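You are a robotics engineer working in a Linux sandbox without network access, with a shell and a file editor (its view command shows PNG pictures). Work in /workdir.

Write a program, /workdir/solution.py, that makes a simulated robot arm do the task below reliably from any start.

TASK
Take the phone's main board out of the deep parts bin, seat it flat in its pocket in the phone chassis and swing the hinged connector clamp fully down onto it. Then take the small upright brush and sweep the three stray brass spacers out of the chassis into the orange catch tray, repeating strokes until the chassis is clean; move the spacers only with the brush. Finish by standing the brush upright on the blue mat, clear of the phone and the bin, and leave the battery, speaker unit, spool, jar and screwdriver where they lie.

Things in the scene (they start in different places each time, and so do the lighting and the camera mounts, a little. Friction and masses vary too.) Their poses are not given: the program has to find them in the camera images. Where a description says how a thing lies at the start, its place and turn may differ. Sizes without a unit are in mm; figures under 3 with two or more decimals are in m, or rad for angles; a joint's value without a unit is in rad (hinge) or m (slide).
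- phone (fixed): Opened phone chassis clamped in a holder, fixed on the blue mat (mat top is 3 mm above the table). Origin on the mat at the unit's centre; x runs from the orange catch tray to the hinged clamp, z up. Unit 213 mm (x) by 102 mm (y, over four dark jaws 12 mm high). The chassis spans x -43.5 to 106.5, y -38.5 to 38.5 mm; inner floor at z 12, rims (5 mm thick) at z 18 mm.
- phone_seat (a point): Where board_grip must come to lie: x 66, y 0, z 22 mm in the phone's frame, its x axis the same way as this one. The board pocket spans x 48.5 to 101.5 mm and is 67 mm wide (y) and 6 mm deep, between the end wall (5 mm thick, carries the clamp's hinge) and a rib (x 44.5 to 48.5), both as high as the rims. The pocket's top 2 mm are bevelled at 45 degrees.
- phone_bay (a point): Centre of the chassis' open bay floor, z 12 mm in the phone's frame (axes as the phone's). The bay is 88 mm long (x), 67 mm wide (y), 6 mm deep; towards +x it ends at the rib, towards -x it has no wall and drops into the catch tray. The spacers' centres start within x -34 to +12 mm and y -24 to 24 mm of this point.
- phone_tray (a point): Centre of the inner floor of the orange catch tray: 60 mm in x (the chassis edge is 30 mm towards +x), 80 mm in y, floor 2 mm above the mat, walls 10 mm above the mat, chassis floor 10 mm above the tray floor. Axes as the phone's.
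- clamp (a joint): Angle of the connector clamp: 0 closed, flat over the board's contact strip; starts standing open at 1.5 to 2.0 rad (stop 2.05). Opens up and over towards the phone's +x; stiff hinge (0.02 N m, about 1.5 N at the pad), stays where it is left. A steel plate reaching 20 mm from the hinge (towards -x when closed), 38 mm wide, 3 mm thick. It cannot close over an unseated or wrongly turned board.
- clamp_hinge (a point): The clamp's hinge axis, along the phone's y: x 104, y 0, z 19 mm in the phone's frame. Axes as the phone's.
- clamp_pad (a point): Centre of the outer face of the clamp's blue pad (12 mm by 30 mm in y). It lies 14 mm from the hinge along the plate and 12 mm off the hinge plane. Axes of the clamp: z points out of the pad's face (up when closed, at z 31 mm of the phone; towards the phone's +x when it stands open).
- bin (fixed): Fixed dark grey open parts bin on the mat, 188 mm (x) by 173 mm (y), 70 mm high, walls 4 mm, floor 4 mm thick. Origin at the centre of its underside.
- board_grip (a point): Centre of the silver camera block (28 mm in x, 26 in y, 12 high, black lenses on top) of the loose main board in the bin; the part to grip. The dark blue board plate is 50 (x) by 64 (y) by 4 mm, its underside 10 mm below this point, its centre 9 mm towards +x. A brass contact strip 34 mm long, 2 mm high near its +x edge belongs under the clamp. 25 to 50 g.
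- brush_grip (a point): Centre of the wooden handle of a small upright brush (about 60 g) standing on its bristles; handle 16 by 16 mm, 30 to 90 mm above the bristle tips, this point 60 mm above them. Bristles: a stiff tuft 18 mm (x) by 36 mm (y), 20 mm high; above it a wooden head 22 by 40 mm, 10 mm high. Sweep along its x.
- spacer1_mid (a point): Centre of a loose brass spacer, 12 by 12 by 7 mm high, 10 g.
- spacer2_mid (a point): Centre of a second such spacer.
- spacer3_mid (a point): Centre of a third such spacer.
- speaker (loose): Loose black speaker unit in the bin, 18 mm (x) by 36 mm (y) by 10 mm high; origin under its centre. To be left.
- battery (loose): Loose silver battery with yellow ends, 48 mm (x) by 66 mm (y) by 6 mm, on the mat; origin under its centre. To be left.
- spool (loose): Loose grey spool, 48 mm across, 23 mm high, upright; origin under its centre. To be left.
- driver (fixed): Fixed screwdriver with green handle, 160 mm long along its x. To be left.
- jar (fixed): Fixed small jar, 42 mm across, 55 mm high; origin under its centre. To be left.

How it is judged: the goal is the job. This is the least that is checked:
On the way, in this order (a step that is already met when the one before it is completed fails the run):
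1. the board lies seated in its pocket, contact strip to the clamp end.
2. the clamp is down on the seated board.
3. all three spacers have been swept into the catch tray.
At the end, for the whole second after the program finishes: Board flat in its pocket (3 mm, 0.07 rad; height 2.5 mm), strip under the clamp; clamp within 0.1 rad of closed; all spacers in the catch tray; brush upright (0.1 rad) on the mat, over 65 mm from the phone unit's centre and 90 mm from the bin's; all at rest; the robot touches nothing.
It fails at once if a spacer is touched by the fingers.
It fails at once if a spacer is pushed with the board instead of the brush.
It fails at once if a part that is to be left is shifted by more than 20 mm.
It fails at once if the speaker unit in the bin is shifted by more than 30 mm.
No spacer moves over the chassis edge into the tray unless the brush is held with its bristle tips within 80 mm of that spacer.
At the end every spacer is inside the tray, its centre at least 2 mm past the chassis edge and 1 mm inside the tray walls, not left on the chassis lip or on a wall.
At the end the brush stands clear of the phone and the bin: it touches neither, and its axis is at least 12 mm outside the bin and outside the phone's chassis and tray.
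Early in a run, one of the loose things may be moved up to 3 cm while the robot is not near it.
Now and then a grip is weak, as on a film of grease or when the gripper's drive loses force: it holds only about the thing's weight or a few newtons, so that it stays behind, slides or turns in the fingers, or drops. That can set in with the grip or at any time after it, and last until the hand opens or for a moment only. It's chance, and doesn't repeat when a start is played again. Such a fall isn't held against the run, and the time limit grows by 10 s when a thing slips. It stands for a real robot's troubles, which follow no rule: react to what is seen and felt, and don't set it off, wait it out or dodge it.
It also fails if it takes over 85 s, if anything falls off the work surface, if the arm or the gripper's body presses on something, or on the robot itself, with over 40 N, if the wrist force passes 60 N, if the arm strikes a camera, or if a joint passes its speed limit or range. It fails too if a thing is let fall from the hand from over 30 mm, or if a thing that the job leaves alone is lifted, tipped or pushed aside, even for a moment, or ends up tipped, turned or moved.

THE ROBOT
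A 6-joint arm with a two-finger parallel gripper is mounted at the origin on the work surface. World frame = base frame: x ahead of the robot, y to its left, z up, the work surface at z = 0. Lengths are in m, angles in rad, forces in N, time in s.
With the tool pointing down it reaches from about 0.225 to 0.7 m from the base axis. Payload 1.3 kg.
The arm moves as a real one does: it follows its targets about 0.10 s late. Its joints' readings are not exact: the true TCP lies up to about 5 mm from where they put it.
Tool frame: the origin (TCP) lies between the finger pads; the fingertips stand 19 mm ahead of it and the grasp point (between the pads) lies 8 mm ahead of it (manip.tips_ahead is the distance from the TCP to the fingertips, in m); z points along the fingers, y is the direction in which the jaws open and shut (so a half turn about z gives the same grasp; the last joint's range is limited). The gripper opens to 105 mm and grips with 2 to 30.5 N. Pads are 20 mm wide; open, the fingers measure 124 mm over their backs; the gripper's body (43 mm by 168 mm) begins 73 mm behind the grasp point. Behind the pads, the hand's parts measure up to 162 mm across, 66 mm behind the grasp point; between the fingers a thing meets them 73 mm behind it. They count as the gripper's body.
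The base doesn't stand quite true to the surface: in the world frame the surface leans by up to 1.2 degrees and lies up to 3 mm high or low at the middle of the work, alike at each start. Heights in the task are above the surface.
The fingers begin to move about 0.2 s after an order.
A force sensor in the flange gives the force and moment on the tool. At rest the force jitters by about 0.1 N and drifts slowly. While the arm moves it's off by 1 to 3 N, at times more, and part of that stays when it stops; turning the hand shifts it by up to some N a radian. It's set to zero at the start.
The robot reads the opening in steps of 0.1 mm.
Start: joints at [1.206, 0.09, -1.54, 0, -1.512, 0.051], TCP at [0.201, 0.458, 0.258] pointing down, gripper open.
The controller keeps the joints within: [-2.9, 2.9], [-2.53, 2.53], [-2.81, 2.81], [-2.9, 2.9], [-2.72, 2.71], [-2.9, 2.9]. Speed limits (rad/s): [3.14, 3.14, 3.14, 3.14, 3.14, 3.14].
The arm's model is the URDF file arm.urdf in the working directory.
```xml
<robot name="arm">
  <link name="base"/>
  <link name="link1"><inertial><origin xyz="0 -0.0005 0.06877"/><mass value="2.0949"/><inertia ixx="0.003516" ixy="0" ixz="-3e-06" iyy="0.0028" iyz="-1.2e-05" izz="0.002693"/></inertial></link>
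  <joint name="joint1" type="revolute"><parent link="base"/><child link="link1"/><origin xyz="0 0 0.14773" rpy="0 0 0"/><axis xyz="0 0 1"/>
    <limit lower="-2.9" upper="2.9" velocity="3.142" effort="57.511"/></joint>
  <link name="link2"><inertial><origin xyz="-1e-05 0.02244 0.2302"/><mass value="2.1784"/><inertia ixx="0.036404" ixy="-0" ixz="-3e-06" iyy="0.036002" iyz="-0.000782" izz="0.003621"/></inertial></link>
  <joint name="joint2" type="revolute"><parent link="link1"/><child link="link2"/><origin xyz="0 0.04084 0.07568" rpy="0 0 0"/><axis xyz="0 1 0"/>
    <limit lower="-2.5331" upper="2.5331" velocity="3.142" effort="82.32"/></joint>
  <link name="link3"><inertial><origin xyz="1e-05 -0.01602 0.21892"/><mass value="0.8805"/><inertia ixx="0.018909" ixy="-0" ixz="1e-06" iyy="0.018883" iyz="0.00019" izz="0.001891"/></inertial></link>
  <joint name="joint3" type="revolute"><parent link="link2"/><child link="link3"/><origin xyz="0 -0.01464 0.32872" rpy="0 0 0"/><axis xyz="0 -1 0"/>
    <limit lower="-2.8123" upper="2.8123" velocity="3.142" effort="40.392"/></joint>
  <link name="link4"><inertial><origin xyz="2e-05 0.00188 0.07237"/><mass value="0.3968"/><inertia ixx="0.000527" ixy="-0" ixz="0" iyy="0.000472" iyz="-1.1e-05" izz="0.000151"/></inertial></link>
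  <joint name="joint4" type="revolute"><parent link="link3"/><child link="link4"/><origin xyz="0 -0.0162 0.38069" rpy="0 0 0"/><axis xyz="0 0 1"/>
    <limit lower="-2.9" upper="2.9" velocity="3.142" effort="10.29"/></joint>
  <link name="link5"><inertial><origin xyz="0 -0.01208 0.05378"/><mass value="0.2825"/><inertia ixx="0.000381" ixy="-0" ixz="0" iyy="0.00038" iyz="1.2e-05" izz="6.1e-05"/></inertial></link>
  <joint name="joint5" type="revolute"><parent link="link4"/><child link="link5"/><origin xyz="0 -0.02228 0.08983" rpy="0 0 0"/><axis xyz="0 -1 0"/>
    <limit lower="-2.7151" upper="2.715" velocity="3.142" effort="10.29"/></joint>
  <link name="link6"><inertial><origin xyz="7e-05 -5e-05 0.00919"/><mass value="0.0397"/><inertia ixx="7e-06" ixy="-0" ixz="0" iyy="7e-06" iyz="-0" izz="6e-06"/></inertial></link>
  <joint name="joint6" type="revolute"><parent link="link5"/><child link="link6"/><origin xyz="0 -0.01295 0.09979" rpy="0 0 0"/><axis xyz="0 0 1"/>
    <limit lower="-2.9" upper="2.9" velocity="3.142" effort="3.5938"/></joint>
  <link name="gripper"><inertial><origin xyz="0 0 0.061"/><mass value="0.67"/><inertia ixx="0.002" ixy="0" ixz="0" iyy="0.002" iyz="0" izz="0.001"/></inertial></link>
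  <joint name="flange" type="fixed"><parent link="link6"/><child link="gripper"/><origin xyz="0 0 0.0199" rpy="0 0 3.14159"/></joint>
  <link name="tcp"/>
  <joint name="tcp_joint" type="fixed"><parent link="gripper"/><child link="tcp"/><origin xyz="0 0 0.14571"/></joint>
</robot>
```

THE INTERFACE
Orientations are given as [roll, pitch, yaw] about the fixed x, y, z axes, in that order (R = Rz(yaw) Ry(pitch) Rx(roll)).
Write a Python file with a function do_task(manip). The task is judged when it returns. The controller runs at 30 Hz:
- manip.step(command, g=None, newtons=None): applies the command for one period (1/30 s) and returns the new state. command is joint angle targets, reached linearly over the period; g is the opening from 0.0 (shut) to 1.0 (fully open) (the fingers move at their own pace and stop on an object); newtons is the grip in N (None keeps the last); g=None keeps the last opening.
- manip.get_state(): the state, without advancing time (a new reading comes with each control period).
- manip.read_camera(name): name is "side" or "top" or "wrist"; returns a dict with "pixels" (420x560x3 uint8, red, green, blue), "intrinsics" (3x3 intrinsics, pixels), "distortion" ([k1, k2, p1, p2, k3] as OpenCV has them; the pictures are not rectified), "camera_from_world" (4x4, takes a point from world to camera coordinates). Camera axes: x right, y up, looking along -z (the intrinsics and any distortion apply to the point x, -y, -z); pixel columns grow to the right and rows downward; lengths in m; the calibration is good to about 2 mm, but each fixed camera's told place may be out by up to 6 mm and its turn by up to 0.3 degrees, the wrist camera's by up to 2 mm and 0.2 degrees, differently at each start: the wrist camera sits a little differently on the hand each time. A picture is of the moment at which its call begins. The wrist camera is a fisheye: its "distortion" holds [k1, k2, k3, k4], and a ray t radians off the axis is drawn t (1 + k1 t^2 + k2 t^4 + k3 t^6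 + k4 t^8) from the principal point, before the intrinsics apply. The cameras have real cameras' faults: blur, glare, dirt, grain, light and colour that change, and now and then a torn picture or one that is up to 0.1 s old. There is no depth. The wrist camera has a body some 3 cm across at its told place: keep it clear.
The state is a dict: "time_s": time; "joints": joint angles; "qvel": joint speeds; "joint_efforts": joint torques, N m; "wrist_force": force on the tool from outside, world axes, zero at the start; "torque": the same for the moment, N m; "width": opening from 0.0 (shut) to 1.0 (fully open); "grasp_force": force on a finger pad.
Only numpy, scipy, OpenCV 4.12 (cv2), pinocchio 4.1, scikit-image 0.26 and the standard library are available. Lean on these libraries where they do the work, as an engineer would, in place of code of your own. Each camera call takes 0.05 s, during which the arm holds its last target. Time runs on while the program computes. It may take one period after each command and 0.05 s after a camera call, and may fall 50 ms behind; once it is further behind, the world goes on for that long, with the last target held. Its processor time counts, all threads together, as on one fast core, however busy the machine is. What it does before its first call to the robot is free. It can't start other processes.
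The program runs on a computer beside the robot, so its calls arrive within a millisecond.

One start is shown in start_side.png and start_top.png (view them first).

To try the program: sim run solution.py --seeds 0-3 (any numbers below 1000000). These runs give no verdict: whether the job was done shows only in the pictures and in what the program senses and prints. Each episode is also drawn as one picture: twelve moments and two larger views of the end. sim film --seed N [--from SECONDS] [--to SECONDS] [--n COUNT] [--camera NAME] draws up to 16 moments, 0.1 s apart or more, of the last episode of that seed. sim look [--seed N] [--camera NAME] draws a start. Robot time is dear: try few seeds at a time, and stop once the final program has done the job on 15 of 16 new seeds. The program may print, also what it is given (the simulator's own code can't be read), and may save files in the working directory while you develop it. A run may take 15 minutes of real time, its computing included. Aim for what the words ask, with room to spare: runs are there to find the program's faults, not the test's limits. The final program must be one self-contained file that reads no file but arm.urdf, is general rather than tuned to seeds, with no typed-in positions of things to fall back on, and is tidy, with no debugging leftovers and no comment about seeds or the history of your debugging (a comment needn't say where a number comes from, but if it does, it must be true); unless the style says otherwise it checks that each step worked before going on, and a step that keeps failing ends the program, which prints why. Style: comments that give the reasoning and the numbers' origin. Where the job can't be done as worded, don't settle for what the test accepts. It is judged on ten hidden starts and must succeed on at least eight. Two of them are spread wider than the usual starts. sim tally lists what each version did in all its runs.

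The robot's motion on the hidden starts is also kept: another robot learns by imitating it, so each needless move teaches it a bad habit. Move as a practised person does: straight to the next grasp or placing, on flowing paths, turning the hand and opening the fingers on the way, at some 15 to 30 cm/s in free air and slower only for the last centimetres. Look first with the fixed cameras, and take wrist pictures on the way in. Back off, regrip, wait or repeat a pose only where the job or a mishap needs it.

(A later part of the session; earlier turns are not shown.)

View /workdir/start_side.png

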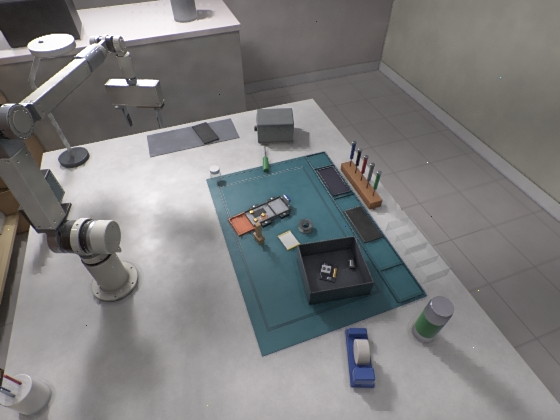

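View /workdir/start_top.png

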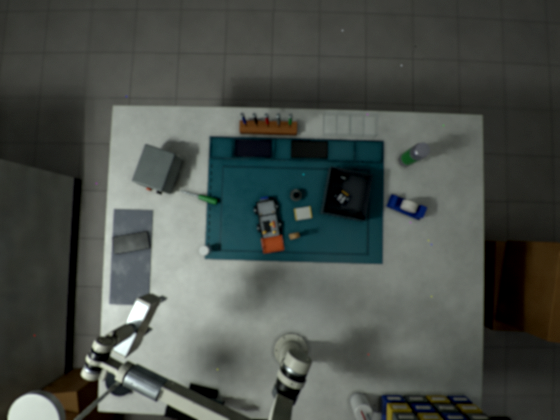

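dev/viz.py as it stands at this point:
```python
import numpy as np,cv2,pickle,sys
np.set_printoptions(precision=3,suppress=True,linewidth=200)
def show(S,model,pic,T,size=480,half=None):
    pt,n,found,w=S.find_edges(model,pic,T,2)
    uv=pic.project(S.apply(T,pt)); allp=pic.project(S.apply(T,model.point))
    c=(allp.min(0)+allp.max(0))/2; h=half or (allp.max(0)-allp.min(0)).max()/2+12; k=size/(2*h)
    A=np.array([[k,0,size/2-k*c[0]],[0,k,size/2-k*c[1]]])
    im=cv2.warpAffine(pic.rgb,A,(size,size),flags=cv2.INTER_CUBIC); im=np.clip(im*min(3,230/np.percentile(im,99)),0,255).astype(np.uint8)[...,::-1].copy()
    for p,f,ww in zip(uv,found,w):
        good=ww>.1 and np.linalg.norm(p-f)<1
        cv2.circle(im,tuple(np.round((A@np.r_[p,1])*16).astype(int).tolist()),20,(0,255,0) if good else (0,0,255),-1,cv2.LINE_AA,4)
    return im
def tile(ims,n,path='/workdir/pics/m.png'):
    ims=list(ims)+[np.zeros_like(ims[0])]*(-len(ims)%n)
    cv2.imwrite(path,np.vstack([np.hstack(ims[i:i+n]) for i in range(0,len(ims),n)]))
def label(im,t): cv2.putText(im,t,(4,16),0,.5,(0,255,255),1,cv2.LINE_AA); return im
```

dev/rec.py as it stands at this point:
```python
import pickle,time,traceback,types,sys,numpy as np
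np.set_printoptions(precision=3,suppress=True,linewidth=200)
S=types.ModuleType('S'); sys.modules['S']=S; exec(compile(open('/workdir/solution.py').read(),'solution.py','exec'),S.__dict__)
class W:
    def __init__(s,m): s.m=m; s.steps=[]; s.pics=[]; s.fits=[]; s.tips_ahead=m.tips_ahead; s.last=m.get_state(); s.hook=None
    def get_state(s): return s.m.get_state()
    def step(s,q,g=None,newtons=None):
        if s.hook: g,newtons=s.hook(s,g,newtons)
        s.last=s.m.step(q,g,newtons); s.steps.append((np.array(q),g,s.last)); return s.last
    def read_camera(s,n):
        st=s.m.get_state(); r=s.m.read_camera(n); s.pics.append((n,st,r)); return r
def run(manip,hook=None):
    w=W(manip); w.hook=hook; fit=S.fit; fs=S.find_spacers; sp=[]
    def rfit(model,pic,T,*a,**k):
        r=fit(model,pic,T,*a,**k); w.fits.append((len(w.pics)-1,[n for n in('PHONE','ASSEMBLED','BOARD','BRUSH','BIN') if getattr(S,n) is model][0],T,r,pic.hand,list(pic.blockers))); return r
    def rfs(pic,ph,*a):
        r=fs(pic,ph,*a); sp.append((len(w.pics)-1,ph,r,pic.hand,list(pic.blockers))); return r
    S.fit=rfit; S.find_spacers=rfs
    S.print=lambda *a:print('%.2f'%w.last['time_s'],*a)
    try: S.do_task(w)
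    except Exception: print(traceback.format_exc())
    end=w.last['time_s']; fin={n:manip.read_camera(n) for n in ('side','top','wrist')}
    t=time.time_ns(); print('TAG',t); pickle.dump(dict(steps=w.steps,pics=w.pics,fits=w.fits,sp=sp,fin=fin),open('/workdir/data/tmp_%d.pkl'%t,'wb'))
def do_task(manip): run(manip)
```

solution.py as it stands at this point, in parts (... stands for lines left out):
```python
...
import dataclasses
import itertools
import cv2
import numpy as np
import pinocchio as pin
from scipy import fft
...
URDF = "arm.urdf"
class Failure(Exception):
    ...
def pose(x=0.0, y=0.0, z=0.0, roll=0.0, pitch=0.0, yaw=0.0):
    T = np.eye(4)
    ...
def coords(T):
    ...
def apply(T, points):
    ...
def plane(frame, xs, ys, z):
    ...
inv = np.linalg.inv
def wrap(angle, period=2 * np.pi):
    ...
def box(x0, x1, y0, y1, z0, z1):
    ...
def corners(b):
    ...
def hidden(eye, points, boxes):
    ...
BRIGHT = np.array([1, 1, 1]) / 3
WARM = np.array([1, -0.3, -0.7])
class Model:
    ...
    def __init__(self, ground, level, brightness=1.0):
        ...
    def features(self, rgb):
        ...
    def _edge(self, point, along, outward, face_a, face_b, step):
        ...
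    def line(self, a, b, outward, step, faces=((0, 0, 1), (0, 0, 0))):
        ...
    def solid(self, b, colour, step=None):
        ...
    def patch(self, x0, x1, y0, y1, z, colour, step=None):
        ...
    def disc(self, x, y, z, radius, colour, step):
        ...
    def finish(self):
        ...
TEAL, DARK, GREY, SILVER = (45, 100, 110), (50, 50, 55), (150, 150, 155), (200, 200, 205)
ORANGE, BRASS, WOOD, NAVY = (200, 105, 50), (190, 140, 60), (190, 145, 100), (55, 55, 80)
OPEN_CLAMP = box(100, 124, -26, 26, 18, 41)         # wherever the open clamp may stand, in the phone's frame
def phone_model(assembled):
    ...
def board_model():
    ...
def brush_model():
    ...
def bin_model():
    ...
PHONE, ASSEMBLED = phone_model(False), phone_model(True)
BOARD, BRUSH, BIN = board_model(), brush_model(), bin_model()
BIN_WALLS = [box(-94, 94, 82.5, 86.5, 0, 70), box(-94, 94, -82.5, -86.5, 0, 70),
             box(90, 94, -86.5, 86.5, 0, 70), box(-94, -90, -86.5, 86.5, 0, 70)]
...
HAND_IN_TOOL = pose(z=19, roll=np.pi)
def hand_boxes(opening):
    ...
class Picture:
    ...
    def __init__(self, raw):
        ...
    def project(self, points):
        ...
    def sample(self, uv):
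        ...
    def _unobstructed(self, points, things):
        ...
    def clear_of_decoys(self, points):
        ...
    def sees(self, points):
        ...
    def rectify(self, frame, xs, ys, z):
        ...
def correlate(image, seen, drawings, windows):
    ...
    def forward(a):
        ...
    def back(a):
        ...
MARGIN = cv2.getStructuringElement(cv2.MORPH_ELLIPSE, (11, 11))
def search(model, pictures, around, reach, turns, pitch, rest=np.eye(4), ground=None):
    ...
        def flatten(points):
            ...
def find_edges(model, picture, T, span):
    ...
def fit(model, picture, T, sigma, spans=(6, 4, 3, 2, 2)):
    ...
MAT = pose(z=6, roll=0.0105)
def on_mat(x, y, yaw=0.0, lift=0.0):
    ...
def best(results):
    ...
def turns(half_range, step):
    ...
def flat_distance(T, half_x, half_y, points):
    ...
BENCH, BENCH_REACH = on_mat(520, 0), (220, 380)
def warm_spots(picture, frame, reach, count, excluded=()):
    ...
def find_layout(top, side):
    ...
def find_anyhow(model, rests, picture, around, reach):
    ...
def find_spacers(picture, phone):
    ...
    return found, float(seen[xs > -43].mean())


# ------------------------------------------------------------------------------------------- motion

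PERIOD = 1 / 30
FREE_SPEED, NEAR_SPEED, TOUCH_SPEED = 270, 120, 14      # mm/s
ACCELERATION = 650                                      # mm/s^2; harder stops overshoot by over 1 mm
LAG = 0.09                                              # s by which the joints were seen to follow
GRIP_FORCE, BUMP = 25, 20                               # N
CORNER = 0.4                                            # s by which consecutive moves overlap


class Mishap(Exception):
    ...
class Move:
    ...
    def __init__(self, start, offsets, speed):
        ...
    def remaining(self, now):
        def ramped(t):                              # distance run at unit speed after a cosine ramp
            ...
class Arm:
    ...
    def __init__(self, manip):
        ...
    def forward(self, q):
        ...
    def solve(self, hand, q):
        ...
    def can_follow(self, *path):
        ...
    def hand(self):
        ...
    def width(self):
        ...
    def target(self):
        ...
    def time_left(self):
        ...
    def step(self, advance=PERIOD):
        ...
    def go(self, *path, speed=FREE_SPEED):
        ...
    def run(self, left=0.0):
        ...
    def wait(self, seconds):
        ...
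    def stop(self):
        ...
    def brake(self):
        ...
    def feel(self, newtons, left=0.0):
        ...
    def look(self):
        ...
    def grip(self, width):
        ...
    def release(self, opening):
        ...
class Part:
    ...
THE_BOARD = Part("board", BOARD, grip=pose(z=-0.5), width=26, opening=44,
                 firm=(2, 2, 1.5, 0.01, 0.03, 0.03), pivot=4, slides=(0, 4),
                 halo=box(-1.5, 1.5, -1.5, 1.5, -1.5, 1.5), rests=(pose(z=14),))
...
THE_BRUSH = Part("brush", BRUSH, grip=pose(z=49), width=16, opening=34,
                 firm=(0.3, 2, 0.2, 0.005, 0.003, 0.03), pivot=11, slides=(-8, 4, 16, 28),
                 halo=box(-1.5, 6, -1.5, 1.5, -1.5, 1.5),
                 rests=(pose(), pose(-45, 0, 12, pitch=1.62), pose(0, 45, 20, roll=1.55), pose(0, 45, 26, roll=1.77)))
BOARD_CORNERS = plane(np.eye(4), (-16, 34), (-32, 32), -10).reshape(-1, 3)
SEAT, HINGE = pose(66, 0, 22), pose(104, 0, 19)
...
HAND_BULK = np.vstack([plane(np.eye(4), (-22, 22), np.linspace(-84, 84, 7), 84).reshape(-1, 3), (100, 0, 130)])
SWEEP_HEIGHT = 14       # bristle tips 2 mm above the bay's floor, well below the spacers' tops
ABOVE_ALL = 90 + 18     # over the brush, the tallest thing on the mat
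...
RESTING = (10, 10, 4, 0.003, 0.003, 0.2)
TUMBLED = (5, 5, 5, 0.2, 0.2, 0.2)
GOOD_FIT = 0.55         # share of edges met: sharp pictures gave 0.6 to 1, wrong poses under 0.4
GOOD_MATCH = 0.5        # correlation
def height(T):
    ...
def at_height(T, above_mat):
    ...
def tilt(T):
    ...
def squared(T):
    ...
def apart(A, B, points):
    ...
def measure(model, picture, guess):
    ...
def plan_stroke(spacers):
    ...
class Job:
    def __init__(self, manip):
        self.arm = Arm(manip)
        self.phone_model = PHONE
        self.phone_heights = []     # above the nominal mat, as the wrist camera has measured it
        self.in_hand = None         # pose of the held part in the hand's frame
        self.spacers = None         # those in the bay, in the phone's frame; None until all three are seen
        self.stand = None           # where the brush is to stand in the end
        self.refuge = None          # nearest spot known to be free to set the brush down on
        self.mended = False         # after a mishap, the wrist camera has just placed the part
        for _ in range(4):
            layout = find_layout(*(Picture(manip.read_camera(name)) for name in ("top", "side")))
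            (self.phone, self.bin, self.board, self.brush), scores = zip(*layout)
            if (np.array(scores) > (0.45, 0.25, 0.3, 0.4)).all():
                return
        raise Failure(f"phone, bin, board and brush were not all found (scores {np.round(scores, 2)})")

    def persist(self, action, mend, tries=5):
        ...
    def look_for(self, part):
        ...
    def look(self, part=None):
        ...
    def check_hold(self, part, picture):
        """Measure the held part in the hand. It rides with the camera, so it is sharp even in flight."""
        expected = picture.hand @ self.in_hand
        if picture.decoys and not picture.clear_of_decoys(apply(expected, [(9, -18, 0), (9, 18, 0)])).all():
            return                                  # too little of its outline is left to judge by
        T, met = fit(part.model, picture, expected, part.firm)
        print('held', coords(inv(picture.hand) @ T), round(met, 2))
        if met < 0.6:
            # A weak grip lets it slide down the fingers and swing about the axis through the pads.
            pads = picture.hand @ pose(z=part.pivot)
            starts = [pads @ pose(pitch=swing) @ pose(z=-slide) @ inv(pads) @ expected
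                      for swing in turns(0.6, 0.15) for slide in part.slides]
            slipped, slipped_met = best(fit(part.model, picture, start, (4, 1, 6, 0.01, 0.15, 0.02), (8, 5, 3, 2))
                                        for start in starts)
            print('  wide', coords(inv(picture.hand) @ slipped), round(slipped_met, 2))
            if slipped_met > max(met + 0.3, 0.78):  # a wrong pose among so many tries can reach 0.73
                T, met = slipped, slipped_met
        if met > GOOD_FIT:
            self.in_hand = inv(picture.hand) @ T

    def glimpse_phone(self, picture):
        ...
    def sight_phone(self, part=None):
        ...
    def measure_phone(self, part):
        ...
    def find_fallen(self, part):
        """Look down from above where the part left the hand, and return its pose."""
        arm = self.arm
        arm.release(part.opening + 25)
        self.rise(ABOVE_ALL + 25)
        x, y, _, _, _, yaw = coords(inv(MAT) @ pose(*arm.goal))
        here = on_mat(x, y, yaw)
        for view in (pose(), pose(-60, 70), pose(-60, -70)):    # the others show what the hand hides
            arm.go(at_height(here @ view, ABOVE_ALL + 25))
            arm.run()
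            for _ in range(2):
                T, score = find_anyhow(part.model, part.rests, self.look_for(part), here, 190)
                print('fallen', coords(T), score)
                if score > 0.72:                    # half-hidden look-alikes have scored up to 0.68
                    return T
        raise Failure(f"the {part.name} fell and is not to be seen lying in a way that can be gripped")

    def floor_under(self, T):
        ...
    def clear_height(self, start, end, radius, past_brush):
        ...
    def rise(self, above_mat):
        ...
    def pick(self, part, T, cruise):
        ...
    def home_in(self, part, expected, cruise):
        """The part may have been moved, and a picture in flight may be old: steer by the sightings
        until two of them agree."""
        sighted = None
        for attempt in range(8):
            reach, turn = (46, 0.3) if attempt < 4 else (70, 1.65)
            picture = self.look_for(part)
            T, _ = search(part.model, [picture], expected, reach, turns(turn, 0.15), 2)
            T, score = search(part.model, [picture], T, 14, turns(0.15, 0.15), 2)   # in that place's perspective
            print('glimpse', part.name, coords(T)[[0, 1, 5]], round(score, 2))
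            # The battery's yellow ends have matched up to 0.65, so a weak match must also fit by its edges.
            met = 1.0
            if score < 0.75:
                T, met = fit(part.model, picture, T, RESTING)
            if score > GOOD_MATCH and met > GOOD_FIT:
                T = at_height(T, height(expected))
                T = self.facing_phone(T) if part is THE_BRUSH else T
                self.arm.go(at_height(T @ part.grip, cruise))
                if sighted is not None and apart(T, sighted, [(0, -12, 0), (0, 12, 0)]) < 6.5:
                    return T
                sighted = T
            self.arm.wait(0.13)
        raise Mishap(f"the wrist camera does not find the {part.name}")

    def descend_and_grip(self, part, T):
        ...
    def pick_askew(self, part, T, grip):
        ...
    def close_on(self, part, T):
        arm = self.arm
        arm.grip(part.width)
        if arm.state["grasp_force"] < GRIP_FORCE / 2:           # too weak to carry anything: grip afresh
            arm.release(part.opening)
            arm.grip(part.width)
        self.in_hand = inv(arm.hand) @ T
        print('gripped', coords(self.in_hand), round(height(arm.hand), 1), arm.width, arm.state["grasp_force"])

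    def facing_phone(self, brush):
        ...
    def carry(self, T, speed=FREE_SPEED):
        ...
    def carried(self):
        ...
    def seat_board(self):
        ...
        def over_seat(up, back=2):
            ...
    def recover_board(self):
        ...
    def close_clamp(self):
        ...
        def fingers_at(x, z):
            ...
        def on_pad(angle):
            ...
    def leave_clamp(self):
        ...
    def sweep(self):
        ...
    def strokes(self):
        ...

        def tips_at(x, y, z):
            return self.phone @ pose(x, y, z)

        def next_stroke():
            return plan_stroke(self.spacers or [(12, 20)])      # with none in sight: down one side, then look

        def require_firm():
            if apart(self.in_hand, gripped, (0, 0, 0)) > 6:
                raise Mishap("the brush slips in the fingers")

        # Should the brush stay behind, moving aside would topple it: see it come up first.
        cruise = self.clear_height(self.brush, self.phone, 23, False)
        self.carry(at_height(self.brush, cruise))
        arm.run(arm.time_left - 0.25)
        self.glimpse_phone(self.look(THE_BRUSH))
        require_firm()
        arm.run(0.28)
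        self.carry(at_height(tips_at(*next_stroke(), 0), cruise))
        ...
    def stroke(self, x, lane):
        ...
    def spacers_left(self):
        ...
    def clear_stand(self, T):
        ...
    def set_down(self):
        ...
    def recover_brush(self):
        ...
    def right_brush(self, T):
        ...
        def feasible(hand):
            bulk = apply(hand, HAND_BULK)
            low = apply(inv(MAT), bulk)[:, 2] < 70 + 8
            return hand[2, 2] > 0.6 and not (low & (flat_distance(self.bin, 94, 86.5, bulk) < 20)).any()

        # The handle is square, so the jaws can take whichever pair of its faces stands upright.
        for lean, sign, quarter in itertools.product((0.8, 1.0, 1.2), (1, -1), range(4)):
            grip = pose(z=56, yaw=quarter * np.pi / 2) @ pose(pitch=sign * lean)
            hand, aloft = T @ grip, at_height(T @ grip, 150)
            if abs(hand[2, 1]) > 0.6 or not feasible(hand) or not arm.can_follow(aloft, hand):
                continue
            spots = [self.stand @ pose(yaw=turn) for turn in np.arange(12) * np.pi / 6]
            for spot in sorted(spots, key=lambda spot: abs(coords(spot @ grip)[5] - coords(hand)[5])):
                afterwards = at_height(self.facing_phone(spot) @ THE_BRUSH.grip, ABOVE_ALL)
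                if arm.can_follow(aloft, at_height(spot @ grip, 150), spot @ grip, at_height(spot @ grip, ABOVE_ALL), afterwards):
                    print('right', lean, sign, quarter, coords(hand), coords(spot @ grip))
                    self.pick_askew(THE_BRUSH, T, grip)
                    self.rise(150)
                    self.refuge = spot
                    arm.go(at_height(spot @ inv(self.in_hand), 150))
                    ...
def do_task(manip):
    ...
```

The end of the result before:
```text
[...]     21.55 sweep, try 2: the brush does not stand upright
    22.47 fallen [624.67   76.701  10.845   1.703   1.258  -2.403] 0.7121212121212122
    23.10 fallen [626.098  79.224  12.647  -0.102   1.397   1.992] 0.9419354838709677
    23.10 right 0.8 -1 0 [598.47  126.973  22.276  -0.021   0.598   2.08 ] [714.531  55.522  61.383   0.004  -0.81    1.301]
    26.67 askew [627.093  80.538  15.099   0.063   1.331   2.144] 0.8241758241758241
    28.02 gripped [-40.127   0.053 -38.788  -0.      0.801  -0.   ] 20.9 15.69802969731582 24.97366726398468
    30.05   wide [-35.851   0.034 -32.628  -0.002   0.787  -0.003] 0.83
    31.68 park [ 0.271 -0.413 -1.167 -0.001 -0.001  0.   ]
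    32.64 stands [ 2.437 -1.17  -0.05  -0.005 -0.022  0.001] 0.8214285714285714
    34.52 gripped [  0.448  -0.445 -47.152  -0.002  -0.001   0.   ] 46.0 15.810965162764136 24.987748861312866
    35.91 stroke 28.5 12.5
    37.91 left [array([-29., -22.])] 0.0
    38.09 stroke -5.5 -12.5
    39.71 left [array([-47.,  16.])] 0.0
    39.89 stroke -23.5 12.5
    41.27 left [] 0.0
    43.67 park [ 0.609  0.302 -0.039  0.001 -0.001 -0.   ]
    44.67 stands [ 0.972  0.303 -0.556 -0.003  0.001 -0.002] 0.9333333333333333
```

```bash
cd /workdir && cat > dev/held.py <<'E'
import sys; sys.path.insert(0,'dev'); sys.path.insert(0,'.')
from viz import *; import solution as S
ims=[]
for a in sys.argv[1:]:
    seed,t0,t1=a.split(':'); D=pickle.load(open(f'data/run_{seed}.pkl','rb')); done=set()
    ph=[f[3][0] for f in D['fits'] if f[1]=='PHONE'][-1]
    for i,n,T0,(T,met),hand,bl in D['fits']:
        t=D['pics'][i][1]['time_s']
        if n=='BRUSH' and float(t0)<t<float(t1) and i not in done:
            done.add(i); p=S.Picture(D['pics'][i][2]); p.hand=hand; p.blockers=bl[:1]; p.decoys.append((ph,[S.box(-113,-38,-49,49,0,10)]))
            print(seed,'%.2f'%t,S.coords(S.inv(hand)@T),round(met,2))
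            ims.append(label(show(S,S.BRUSH,p,T,400,half=62),'%s %.2f %.2f'%(seed,t,met)))
tile(ims,4)
E
python3 dev/held.py 33:13:20 21:14:17 22:13:20
```

View /workdir/pics/m.png

```text
33 13.18 [  0.724   0.231 -50.446  -0.002   0.001  -0.002] 0.75
33 13.79 [  1.044   0.323 -50.488  -0.002   0.001  -0.001] 0.88
33 14.41 [  1.193   0.235 -50.495  -0.002   0.001   0.005] 0.91
33 16.57 [  1.264   0.576 -50.491  -0.002   0.001  -0.005] 0.39
33 19.02 [  4.108   0.275 -49.871  -0.003  -0.094   0.   ] 0.86
21 15.82 [  0.538   0.124 -47.442  -0.     -0.001   0.005] 0.36
22 13.08 [  0.598   0.081 -47.805   0.002   0.      0.005] 0.86
22 13.97 [  0.538   0.228 -47.822   0.001   0.001  -0.002] 0.73
22 14.58 [  0.519   0.837 -47.819   0.001   0.001  -0.005] 0.2
22 16.86 [  0.569  -0.695 -47.826   0.001   0.001  -0.003] 0.1
22 19.65 [  0.557   3.324 -47.815   0.001   0.001   0.001] 0.14
```

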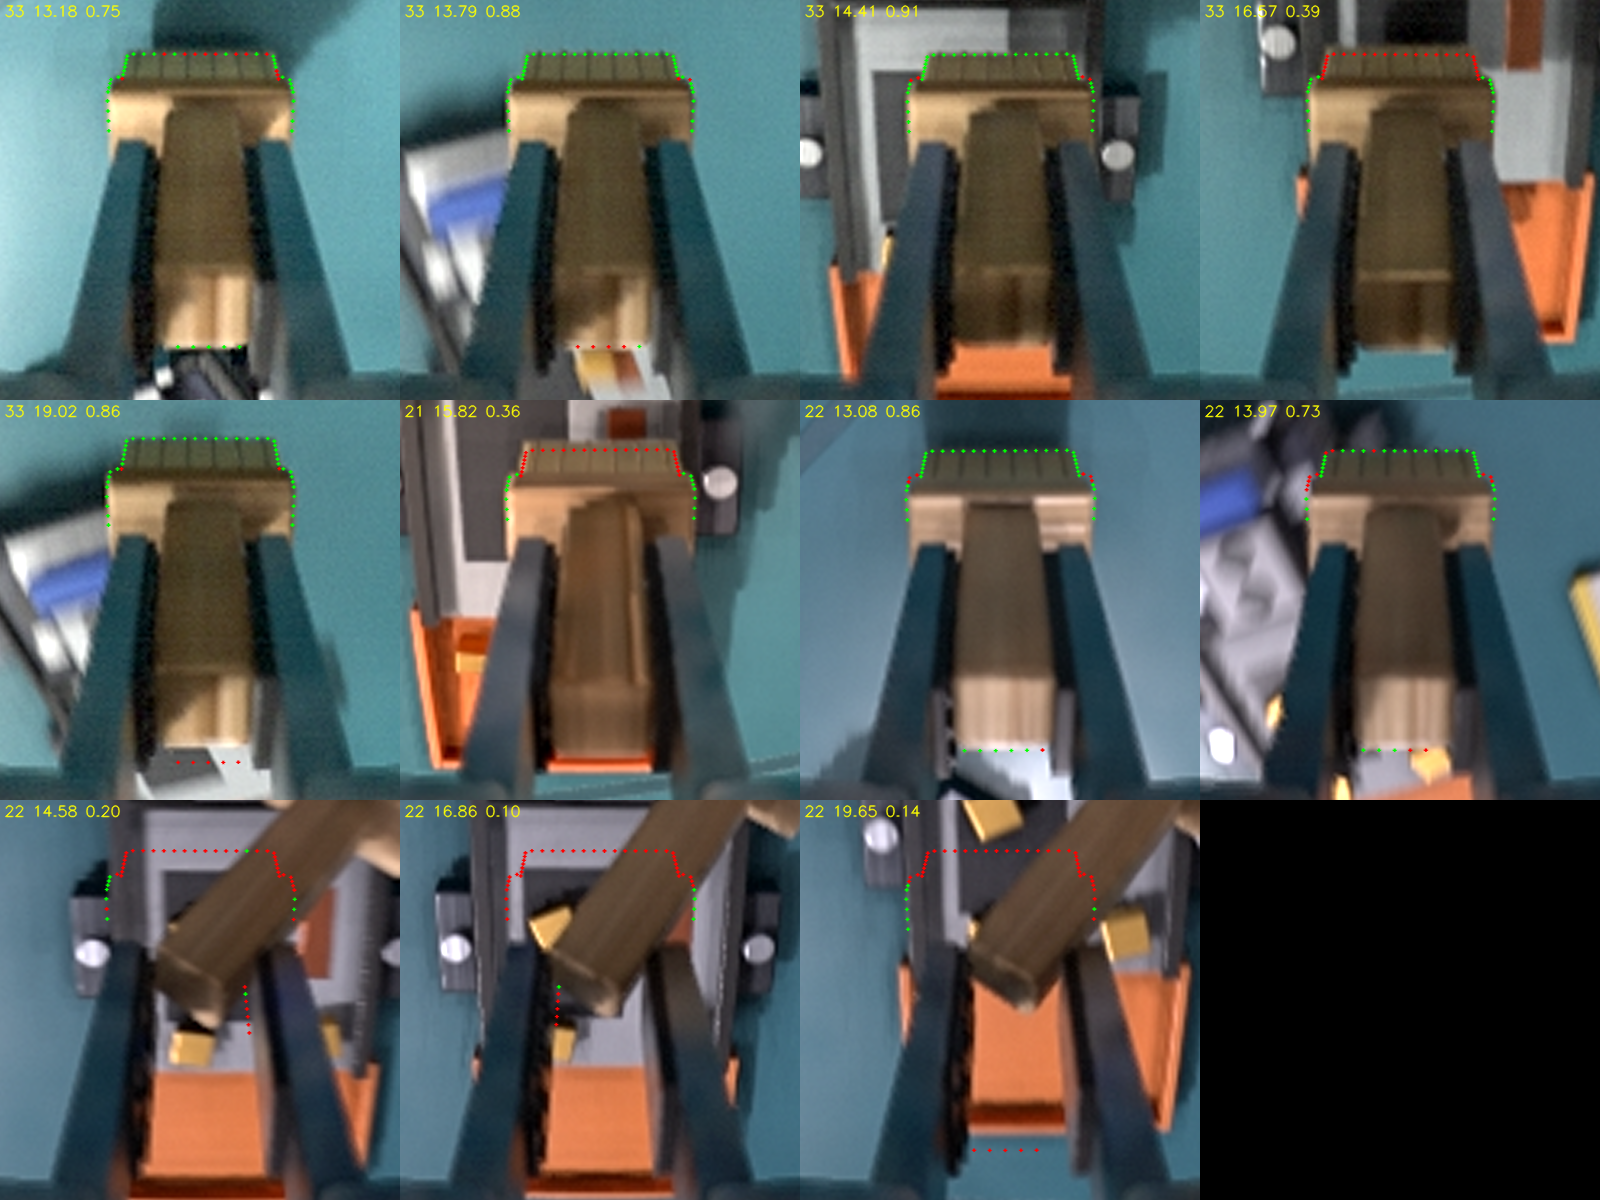

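```bash
cd /workdir && python3 - <<'E'
s=open('solution.py').read()
def rep(a,b):
    global s
    assert s.count(a)==1,(s.count(a),a)
    s=s.replace(a,b)
rep('''        if met > GOOD_FIT:
            self.in_hand = inv(picture.hand) @ T
''','''        if met > GOOD_FIT:
            self.in_hand = inv(picture.hand) @ T
        self.hold_lost = met < 0.25
''')
rep('''        self.spacers = None         # those''','''        self.hold_lost = False      # whether the last picture showed nothing like the part at that pose
        self.spacers = None         # those''')
rep('''        self.in_hand = inv(arm.hand) @ T
''','''        self.in_hand, self.hold_lost = inv(arm.hand) @ T, False
''')
rep('''        def require_firm():
''','''        def require_firm():
            if self.hold_lost:                      # the picture may have been torn
                self.look(THE_BRUSH)
            if self.hold_lost:
                self.refuge = self.stand            # it will topple, and can be righted only on the mat
                raise Mishap("the brush hangs askew in the fingers")
''')
rep("# mm/s^2; harder stops overshoot by over 1 mm","# mm/s^2; gentle, as the arm overshoots hard stops")
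rep("have matched up to 0.65, so a weak match must also fit by its edges","match by up to about 0.65, so a weak match must also fit by its edges")
rep("half-hidden look-alikes have scored up to 0.68","half-hidden look-alikes score up to about 0.68")
rep('''                afterwards = at_height(self.facing_phone(spot) @ THE_BRUSH.grip, ABOVE_ALL)
                if arm.can_follow(aloft, at_height(spot @ grip, 150), spot @ grip, at_height(spot @ grip, ABOVE_ALL), afterwards):
''','''                down, regrip = spot @ grip, at_height(self.facing_phone(spot) @ THE_BRUSH.grip, ABOVE_ALL)
                if arm.can_follow(aloft, at_height(down, 150), down, at_height(down, ABOVE_ALL), regrip):
''')
rep("arm.go(at_height(spot @ inv(self.in_hand), 150))","arm.go(at_height(spot @ inv(self.in_hand), 150))")
open('dev/sol_dbg.py','w').write(s)
import re
s=''.join(l for l in s.splitlines(True) if not re.match(r"\s*print\('",l))
open('solution.py','w').write(s)
E
sed -i "s#open('/workdir/solution.py')#open('/workdir/dev/sol_dbg.py')#" dev/rec.py
grep -n "print" solution.py; awk 'length>120{print FILENAME": "FNR": "length}' solution.py; python3 -m pyflakes solution.py 2>&1 | head; python3 - <<'E'
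import ast,re
s=open('/workdir/solution.py').read(); t=ast.parse(s)
names=[n.name for n in ast.walk(t) if isinstance(n,(ast.FunctionDef,ast.ClassDef))]+[n.id for n in ast.walk(t) if isinstance(n,ast.Name) and isinstance(n.ctx,ast.Store)]+[n.attr for n in ast.walk(t) if isinstance(n,ast.Attribute) and isinstance(n.ctx,ast.Store)]
print([n for n in set(names) if len(re.findall(r'\b'+n+r'\b',s))<2])
E
sed -n '/^class Job/,$p' solution.py
```

```text
827:                print(f"{action.__name__}, try {attempt}: {mishap}")
1317:        print("Stopped:", reason)
solution.py: 292: 122
['do_task', 'wrap']
class Job:
    def __init__(self, manip):
        self.arm = Arm(manip)
        self.phone_model = PHONE
        self.phone_heights = []     # above the nominal mat, as the wrist camera has measured it
        self.in_hand = None         # pose of the held part in the hand's frame
        self.hold_lost = False      # whether the last picture showed nothing like the part at that pose
        self.spacers = None         # those in the bay, in the phone's frame; None until all three are seen
        self.stand = None           # where the brush is to stand in the end
        self.refuge = None          # nearest spot known to be free to set the brush down on
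        self.mended = False         # after a mishap, the wrist camera has just placed the part
        for _ in range(4):
            layout = find_layout(*(Picture(manip.read_camera(name)) for name in ("top", "side")))
            (self.phone, self.bin, self.board, self.brush), scores = zip(*layout)
            if (np.array(scores) > (0.45, 0.25, 0.3, 0.4)).all():
                return
        raise Failure(f"phone, bin, board and brush were not all found (scores {np.round(scores, 2)})")

    def persist(self, action, mend, tries=5):
        """Do action; after a mishap, mend things and try again."""
        for attempt in range(1, tries + 1):
            try:
                self.mended = attempt > 1
                if self.mended:
                    mend()
                return action()
            except Mishap as mishap:
                print(f"{action.__name__}, try {attempt}: {mishap}")
                self.arm.brake()
        raise Failure(f"{action.__name__} failed {tries} times")

    # --- looking

    def look_for(self, part):
        """A wrist picture to find a part in. The orange tray passes for wood, so that is left out."""
        picture = self.arm.look()
        if part is THE_BRUSH:
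            picture.decoys.append((self.phone, [box(-113, -38, -49, 49, 0, 10)]))
        return picture

    def look(self, part=None):
        """A wrist picture of the scene past the held part, whose pose in the hand is checked in it."""
        picture = self.look_for(part)
        if part:
            self.check_hold(part, picture)
            picture.decoys.clear()
            picture.blockers.append((picture.hand @ self.in_hand, [b + part.halo for b in part.model.solids]))
        return picture

    def check_hold(self, part, picture):
        """Measure the held part in the hand. It rides with the camera, so it is sharp even in flight."""
        expected = picture.hand @ self.in_hand
        if picture.decoys and not picture.clear_of_decoys(apply(expected, [(9, -18, 0), (9, 18, 0)])).all():
            return                                  # too little of its outline is left to judge by
        T, met = fit(part.model, picture, expected, part.firm)
        if met < 0.6:
            # A weak grip lets it slide down the fingers and swing about the axis through the pads.
            pads = picture.hand @ pose(z=part.pivot)
            starts = [pads @ pose(pitch=swing) @ pose(z=-slide) @ inv(pads) @ expected
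                      for swing in turns(0.6, 0.15) for slide in part.slides]
            slipped, slipped_met = best(fit(part.model, picture, start, (4, 1, 6, 0.01, 0.15, 0.02), (8, 5, 3, 2))
                                        for start in starts)
            if slipped_met > max(met + 0.3, 0.78):  # a wrong pose among so many tries can reach 0.73
                T, met = slipped, slipped_met
        if met > GOOD_FIT:
            self.in_hand = inv(picture.hand) @ T
        self.hold_lost = met < 0.25

    def glimpse_phone(self, picture):
        """Place the phone roughly in a picture taken in flight, and note the spacers if all of them show.
        Blur or an old picture shifts both alike, so the spacers' places in the phone hold good."""
        T, score = search(self.phone_model, [picture], self.phone, 30, turns(0.08, 0.04), 2)
        if score < GOOD_MATCH:
            return None
        spacers, _ = find_spacers(picture, T)
        if len(spacers) >= (3 if self.spacers is None else len(self.spacers)):
            self.spacers = spacers
        return T

    def sight_phone(self, part=None):
        """Take pictures until the phone's edges fit in one; returns it and the phone's pose in it."""
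        for _ in range(6):
            picture = self.look(part)
            T = measure(self.phone_model, picture, self.phone)
            if T is not None:
                return picture, T
        raise Mishap("the wrist camera does not find the phone")

    def measure_phone(self, part):
        """Update the phone's pose. It is fixed, so a result that jumps came from an old or torn picture,
        or the one before did: then look again."""
        for _ in range(3):
            _, T = self.sight_phone(part)
            jumped = bool(self.phone_heights) and apart(at_height(T, 0), at_height(self.phone, 0), SEAT[:3, 3]) > 1.8
            self.phone_heights.append(height(T))
            self.phone = at_height(T, np.median([0.0] + self.phone_heights))
            if not jumped:
                break

    def find_fallen(self, part):
        """Look down from above where the part left the hand, and return its pose."""
        arm = self.arm
        arm.release(part.opening + 25)
        self.rise(ABOVE_ALL + 25)
        x, y, _, _, _, yaw = coords(inv(MAT) @ pose(*arm.goal))
        here = on_mat(x, y, yaw)
        for view in (pose(), pose(-60, 70), pose(-60, -70)):    # the others show what the hand hides
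            arm.go(at_height(here @ view, ABOVE_ALL + 25))
            arm.run()
            for _ in range(2):
                T, score = find_anyhow(part.model, part.rests, self.look_for(part), here, 190)
                if score > 0.72:                    # half-hidden look-alikes score up to about 0.68
                    return T
        raise Failure(f"the {part.name} fell and is not to be seen lying in a way that can be gripped")

    def floor_under(self, T):
        """Height above the nominal mat of the floor at a place: chassis, tray, bin or the mat itself."""
        floors = ((self.phone @ pose(29), 72.5, 33.5, 12), (self.phone @ pose(-73.5), 30, 40, 2),
                  (self.bin, 90, 82.5, 4))
        return height(self.phone) + sum(z for *rectangle, z in floors if flat_distance(*rectangle, T[:3, 3]) == 0)

    # --- moving and gripping

    def clear_height(self, start, end, radius, past_brush):
        """Height above the mat at which a thing of this radius passes over everything between two poses."""
        line = np.linspace(start[:3, 3], end[:3, 3], 40)
        if past_brush and flat_distance(self.brush, 11, 20, line).min() < radius + 40:   # it may be moved by 30 mm
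            return 90 + 14
        if flat_distance(self.bin, 94, 86.5, line).min() < radius + 10:
            return 70 + 14
        return 31 + 12                              # the closed clamp is the tallest of the rest

    def rise(self, above_mat):
        """Go straight up, and return in time for the next move to round the corner."""
        if height(pose(*self.arm.goal)) < above_mat - 1:
            self.arm.go(at_height(pose(*self.arm.goal), above_mat))
            self.arm.run(min(CORNER, self.arm.time_left / 2))

    def pick(self, part, T, cruise):
        """Fly to a part at the height cruise, home in on it with the wrist camera, and grip it.
        Returns its pose before the grip."""
        arm = self.arm
        arm.opening = part.opening
        self.rise(cruise)
        arm.go(at_height(T @ part.grip, cruise))
        if not self.mended:
            arm.run(0.75)
            T = self.home_in(part, T, cruise)
        arm.run(0.33)
        return self.descend_and_grip(part, T)

    def home_in(self, part, expected, cruise):
        """The part may have been moved, and a picture in flight may be old: steer by the sightings
        until two of them agree."""
        sighted = None
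        for attempt in range(8):
            reach, turn = (46, 0.3) if attempt < 4 else (70, 1.65)
            picture = self.look_for(part)
            T, _ = search(part.model, [picture], expected, reach, turns(turn, 0.15), 2)
            T, score = search(part.model, [picture], T, 14, turns(0.15, 0.15), 2)   # in that place's perspective
            # The battery's yellow ends match by up to about 0.65, so a weak match must also fit by its edges.
            met = 1.0
            if score < 0.75:
                T, met = fit(part.model, picture, T, RESTING)
            if score > GOOD_MATCH and met > GOOD_FIT:
                T = at_height(T, height(expected))
                T = self.facing_phone(T) if part is THE_BRUSH else T
                self.arm.go(at_height(T @ part.grip, cruise))
                if sighted is not None and apart(T, sighted, [(0, -12, 0), (0, 12, 0)]) < 6.5:
                    return T
                sighted = T
            self.arm.wait(0.13)
        raise Mishap(f"the wrist camera does not find the {part.name}")

    def descend_and_grip(self, part, T):
        """Go down on a part that lies square, correcting by two pictures on the way, and grip it."""
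        arm = self.arm
        arm.go(T @ part.grip, speed=200)
        measured = False
        for left in (0.45, 0.15, 0, 0, 0):
            arm.run(left)
            seen = measure(part.model, self.look_for(part), T)
            if seen is not None:
                # One picture gives a small part's bearing much better than its distance, and blur makes it
                # look nearer. So it is put on the line of sight at the height it should have; only the
                # crisp board, in the last and slow picture, has a say in that.
                trust = 0.4 if part is THE_BOARD and left < 0.2 else 0
                sight = seen[:3, 3] - (arm.hand @ inv(arm.hand_in_camera))[:3, 3]
                T = pose(*sight * (1 - trust) * (height(T) - height(seen)) / sight[2]) @ seen
                arm.go(T @ part.grip)
                measured = True
            if measured and left < 0.2:
                break
        else:
            raise Mishap(f"the wrist camera loses sight of the {part.name}")
        arm.run(0.3)                                # the fingers take 0.3 s from the order to the part
        self.close_on(part, T)
        return T

    def pick_askew(self, part, T, grip):
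        """Grip a part that has fallen and lies at a slant: measure it from a standstill, then feel down."""
        arm = self.arm
        arm.opening = part.opening
        arm.go(at_height(T @ grip, height(pose(*arm.goal))))
        arm.run(0.2)
        arm.go(T @ grip @ pose(z=30), speed=NEAR_SPEED)
        arm.run()
        arm.wait(0.15)
        seen, met = fit(part.model, self.look_for(part), T, TUMBLED, (12, 8, 6, 4, 3, 2, 2))
        if met < GOOD_FIT:
            raise Mishap(f"the wrist camera loses sight of the {part.name}")
        arm.go(seen @ grip, speed=40)
        arm.feel(4)
        self.close_on(part, seen)

    def close_on(self, part, T):
        arm = self.arm
        arm.grip(part.width)
        if arm.state["grasp_force"] < GRIP_FORCE / 2:           # too weak to carry anything: grip afresh
            arm.release(part.opening)
            arm.grip(part.width)
        self.in_hand, self.hold_lost = inv(arm.hand) @ T, False

    def facing_phone(self, brush):
        """The brush looks the same after a half turn: take the pose that needs less turning to the phone."""
        return brush @ pose(yaw=np.pi) if brush[:3, 0] @ self.phone[:3, 0] < 0 else brush

    def carry(self, T, speed=FREE_SPEED):
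        """Start moving the held part to the pose T."""
        self.arm.go(T @ inv(self.in_hand), speed=speed)

    @property
    def carried(self):
        """Where the moves under way will leave the held part."""
        return pose(*self.arm.goal) @ self.in_hand

    # --- the board

    def seat_board(self):
        arm = self.arm
        if not arm.held_width:
            self.pick(THE_BOARD, self.board, ABOVE_ALL + 7)

        def over_seat(up, back=2):
            # The open clamp can lean to within 1 mm of the board's way down, so that stays 2 mm back.
            return self.phone @ pose(-back, 0, up) @ SEAT

        cruise = self.clear_height(self.carried, self.phone @ SEAT, 47, True) + 10
        self.carry(at_height(self.carried, max(cruise, 60)))
        arm.run(CORNER + 0.08)
        self.look(THE_BOARD)
        self.carry(at_height(over_seat(0), height(self.carried)))
        arm.run(0.65)
        seen = self.glimpse_phone(self.look(THE_BOARD))
        if seen is not None and apart(seen, self.phone, SEAT[:3, 3]) < 18:      # more would be an old picture
            self.phone = seen
            self.carry(at_height(over_seat(0), height(self.carried)))
        arm.run(0.33)
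        self.carry(over_seat(36), 200)              # underside 9 mm above the open clamp's tip
        arm.run(0.15)
        for _ in range(3):
            self.measure_phone(THE_BOARD)
            error = apart(self.carried, over_seat(height(self.carried) - height(over_seat(0))), BOARD_CORNERS)
            if error < 4:
                break
            self.carry(over_seat(36))
            arm.run()
        self.carry(over_seat(height(self.carried) - height(over_seat(0))))
        self.carry(over_seat(13), 55)
        arm.run(0.08)
        self.measure_phone(THE_BOARD)
        self.carry(over_seat(13, 0.6))              # joint friction carries it 0.6 mm outwards at the end
        self.carry(over_seat(4, 0.6), 25)
        if not arm.feel(3, 0.15):
            self.carry(over_seat(-7, 0.6), TOUCH_SPEED)
            arm.feel(2.5)
        landed = inv(self.phone @ SEAT) @ arm.hand @ self.in_hand
        if landed[2, 3] > 3.5:                      # the rims are 6 mm above the pocket's floor
            raise Mishap("the board caught on the pocket's rim")
        arm.release(THE_BOARD.opening - 4)
        arm.go(self.phone @ pose(72, 0, 54), speed=NEAR_SPEED)
        arm.run(0.22)
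        for _ in range(3):
            picture, phone = self.sight_phone()
            picture.blockers.append((phone, [OPEN_CLAMP]))
            T, met = fit(BOARD, picture, phone @ SEAT, (5, 5, 3, 0.05, 0.05, 0.1))
            offset = np.abs(apply(inv(phone @ SEAT) @ T, BOARD_CORNERS) - BOARD_CORNERS).max(0)
            # The pocket leaves 1.5 mm each way; a board on a rim is over 3.5 mm aside and 4 mm up.
            if met > GOOD_FIT and (offset < (2.8, 2.8, 3.2)).all():
                self.phone_model = ASSEMBLED
                return
            arm.run()
        raise Mishap("the board does not lie flat in its pocket")

    def recover_board(self):
        if self.arm.held_width:
            return
        T = self.find_fallen(THE_BOARD)
        flat = self.floor_under(T) + 10
        if tilt(T) < 0.07 and abs(flat - height(T)) < 4:
            self.board = at_height(squared(T), flat)
        else:
            self.pick_askew(THE_BOARD, T, THE_BOARD.grip)

    # --- the clamp

    def close_clamp(self):
        arm = self.arm

        def fingers_at(x, z):
            """The shut fingers, 20 mm across, with their lower edge towards the board at x, z."""
            return self.phone @ pose(x + 10, 0, z)

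        def on_pad(angle):
            # Rubbing towards the hinge, the fingers would lock the clamp by friction, so they work
            # outwards along the pad as it turns. They stay 3 mm under the top of its outer corner's arc,
            # as from above they would press it at dead centre. Beyond upright, their side pushes that corner.
            radius = np.interp(angle, (0.45, 0.75, np.pi / 2), (20.5, 15.6, 12)) if angle < np.pi / 2 else 20
            x, _, z = apply(HINGE @ pose(pitch=angle), (-radius, 0, 12))
            return fingers_at(x, z if angle < np.pi / 2 else z - 8)

        arm.opening = 0.0
        start = fingers_at(130, 30)                 # 6 mm behind the pad when the clamp is at its stop
        arm.go(at_height(start, height(self.phone) + 54))
        arm.run(0.3)
        arm.go(start, speed=NEAR_SPEED)
        arm.run(0.12)
        arm.go(*map(on_pad, np.linspace(1.95, 0.45, 25)), speed=55)
        arm.run(0.2)
        # From there the corner comes down at 30 to 60 degrees; the fingers go on flatter than that, and
        # then press. Friction can load them before the end, so shut means: pushing with twice the
        # hinge's 1.5 N, at the shut pad's height, and stalled.
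        arm.go(fingers_at(76, 31), fingers_at(73, 24), speed=2 * TOUCH_SPEED)
        rest, heights = np.median(arm.forces, axis=0)[2], []
        while arm.moves:
            arm.step()
            heights.append((inv(self.phone) @ arm.hand)[2, 3])
            if arm.forces[-1][2] - rest > 3 and heights[-1] < 31 + 2 and np.ptp(heights[-4:]) < 0.3:
                return arm.stop()
        raise Mishap(f"the clamp is not shut (fingertips at {heights[-1]:.1f} mm, its shut pad at 31 mm)")

    def leave_clamp(self):
        self.rise(56)

    # --- the brush

    def sweep(self):
        if self.spacers == [] and apart(self.brush, self.stand, (0, 0, 0)) < 8:
            return                                  # mending has already stood the brush in its place
        brush = at_height(self.facing_phone(self.brush), self.floor_under(self.brush))
        self.brush = self.refuge = self.pick(THE_BRUSH, brush, ABOVE_ALL + max(height(brush), 0))
        if self.stand is None:
            self.stand = self.clear_stand(self.brush)
        if self.spacers != []:
            self.strokes()
        self.refuge = self.stand
        self.set_down()
        if self.spacers:
            raise Failure("spacers are still in the chassis after seven strokes")

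    def strokes(self):
        arm = self.arm
        gripped = self.in_hand

        def tips_at(x, y, z):
            return self.phone @ pose(x, y, z)

        def next_stroke():
            return plan_stroke(self.spacers or [(12, 20)])      # with none in sight: down one side, then look

        def require_firm():
            if self.hold_lost:                      # the picture may have been torn
                self.look(THE_BRUSH)
            if self.hold_lost:
                self.refuge = self.stand            # it will topple, and can be righted only on the mat
                raise Mishap("the brush hangs askew in the fingers")
            if apart(self.in_hand, gripped, (0, 0, 0)) > 6:
                raise Mishap("the brush slips in the fingers")

        # Should the brush stay behind, moving aside would topple it: see it come up first.
        cruise = self.clear_height(self.brush, self.phone, 23, False)
        self.carry(at_height(self.brush, cruise))
        arm.run(arm.time_left - 0.25)
        self.glimpse_phone(self.look(THE_BRUSH))
        require_firm()
        arm.run(0.28)
        self.carry(at_height(tips_at(*next_stroke(), 0), cruise))
        if arm.time_left > 0.85:
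            arm.run(0.6)
            self.glimpse_phone(self.look(THE_BRUSH))
        sag = 0.0                                   # how far the brush was felt to have slid down the fingers
        for _ in range(7):
            x, lane = next_stroke()
            self.carry(at_height(tips_at(x, lane, 0), cruise))
            arm.run(0.25)
            self.carry(tips_at(x, lane, 25 + sag), NEAR_SPEED)
            arm.run(0.08)
            self.measure_phone(THE_BRUSH)
            self.refuge = tips_at(x, lane, 12)
            require_firm()
            self.carry(tips_at(x, lane, 25 + sag))
            sag = self.stroke(x, lane)
            untouched = [spacer for spacer in self.spacers or [] if abs(spacer[1] - lane) > 28]
            self.spacers = self.spacers_left() or untouched     # those cannot have gone, even if unseen
            if not self.spacers:
                return
            cruise = height(tips_at(0, 0, 27 + sag))            # back over the spacers, whose tops are at 19 mm
            self.carry(at_height(self.carried, cruise))
            arm.run(0.18)

    def stroke(self, x, lane):
        """Lower the brush at x and sweep the lane. A short slide down the fingers hardly shows to the
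        camera, but the bristles then land early: the stroke is made that much higher, and that is returned."""
        arm = self.arm
        # The tuft's front ends 18 mm past the chassis edge, so nothing is left leaning on the lip.
        end = self.phone @ pose(-53, lane, SWEEP_HEIGHT)
        self.carry(self.phone @ pose(x, lane, SWEEP_HEIGHT), 45)
        if not arm.feel(2.5, 0.08):
            self.carry(end, 100)
            if not arm.feel(3, 0.03):
                return 0.0
        sag = max(height(self.carried) - height(self.phone) - 12, 0)
        self.carry(at_height(self.carried, height(end) + sag))
        self.carry(pose(z=sag) @ end, 100)
        arm.run(0.03)
        return sag

    def spacers_left(self):
        for _ in range(4):
            spacers, in_view = find_spacers(*self.sight_phone(THE_BRUSH))
            if in_view > 0.85:
                return spacers
        raise Mishap("the bay is hidden from the wrist camera")

    def clear_stand(self, T):
        """The brush goes back where it stood, which is known to be free, edged away if that is tight."""
        for frame, half_x, half_y in ((self.bin, 94, 86.5), (self.phone, 106.5, 51)):
            local = apply(inv(frame), T[:3, 3])[:2]
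            away = local - np.clip(local, (-half_x, -half_y), (half_x, half_y))
            gap = np.linalg.norm(away)
            if 0 < gap < 32:                        # the head reaches 23 mm from the axis
                T = pose(*frame[:3, :2] @ away / gap * min(32 - gap, 12)) @ T
        return squared(T)

    def set_down(self):
        """Stand the held brush on the refuge, let go, and see that it stays upright."""
        arm, spot = self.arm, self.refuge
        if flat_distance(spot, 0, 0, self.carried[:3, 3]) > 15:
            cruise = max(self.clear_height(self.carried, spot, 23, False), height(self.carried))
            self.carry(at_height(self.carried, cruise))
            arm.run(0.28)
            self.carry(at_height(spot, cruise))
            arm.run(0.4)
        self.look(THE_BRUSH)
        self.carry(at_height(spot, max(height(self.carried), height(spot) + 4)))
        self.carry(spot @ pose(z=4), NEAR_SPEED)
        if not arm.feel(2.5, 0.15):
            self.carry(spot @ pose(z=-8), TOUCH_SPEED)
            arm.feel(2)
        arm.release(THE_BRUSH.opening)
        arm.go(at_height(pose(*arm.goal), ABOVE_ALL + height(spot)), speed=200)
        arm.run()
        for _ in range(3):
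            T, met = fit(BRUSH, self.look_for(THE_BRUSH), spot, (10, 10, 2, 0.05, 0.05, 0.2), (10, 6, 4, 3, 2))
            if met > GOOD_FIT and tilt(T) < 0.08:
                self.brush = at_height(squared(T), height(spot))
                return
        raise Mishap("the brush does not stand upright")

    def recover_brush(self):
        """Leave the brush standing and the hand open, so that it can be gripped afresh."""
        if self.arm.held_width:
            return self.set_down()
        T = self.find_fallen(THE_BRUSH)
        if tilt(T) < 0.2:
            self.brush = at_height(squared(T), self.floor_under(T))
        else:
            self.right_brush(T)

    def right_brush(self, T):
        """Grip the toppled brush with the hand leaning towards the handle's end, and stand it up
        with the hand leaning the other way."""
        arm = self.arm
        if self.stand is None:
            self.stand = self.clear_stand(self.brush)

        def feasible(hand):
            bulk = apply(hand, HAND_BULK)
            low = apply(inv(MAT), bulk)[:, 2] < 70 + 8
            return hand[2, 2] > 0.6 and not (low & (flat_distance(self.bin, 94, 86.5, bulk) < 20)).any()

        # The handle is square, so the jaws can take whichever pair of its faces stands upright.
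        for lean, sign, quarter in itertools.product((0.8, 1.0, 1.2), (1, -1), range(4)):
            grip = pose(z=56, yaw=quarter * np.pi / 2) @ pose(pitch=sign * lean)
            hand, aloft = T @ grip, at_height(T @ grip, 150)
            if abs(hand[2, 1]) > 0.6 or not feasible(hand) or not arm.can_follow(aloft, hand):
                continue
            spots = [self.stand @ pose(yaw=turn) for turn in np.arange(12) * np.pi / 6]
            for spot in sorted(spots, key=lambda spot: abs(coords(spot @ grip)[5] - coords(hand)[5])):
                down, regrip = spot @ grip, at_height(self.facing_phone(spot) @ THE_BRUSH.grip, ABOVE_ALL)
                if arm.can_follow(aloft, at_height(down, 150), down, at_height(down, ABOVE_ALL), regrip):
                    self.pick_askew(THE_BRUSH, T, grip)
                    self.rise(150)
                    self.refuge = spot
                    arm.go(at_height(spot @ inv(self.in_hand), 150))
                    arm.run(0.2)
                    return self.set_down()
        raise Failure("the brush has toppled where the hand cannot right it")


def do_task(manip):
    try:
        job = Job(manip)
        job.persist(job.seat_board, job.recover_board)
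        job.persist(job.close_clamp, job.leave_clamp, tries=3)
        job.persist(job.sweep, job.recover_brush)
    except Failure as reason:
        print("Stopped:", reason)
```

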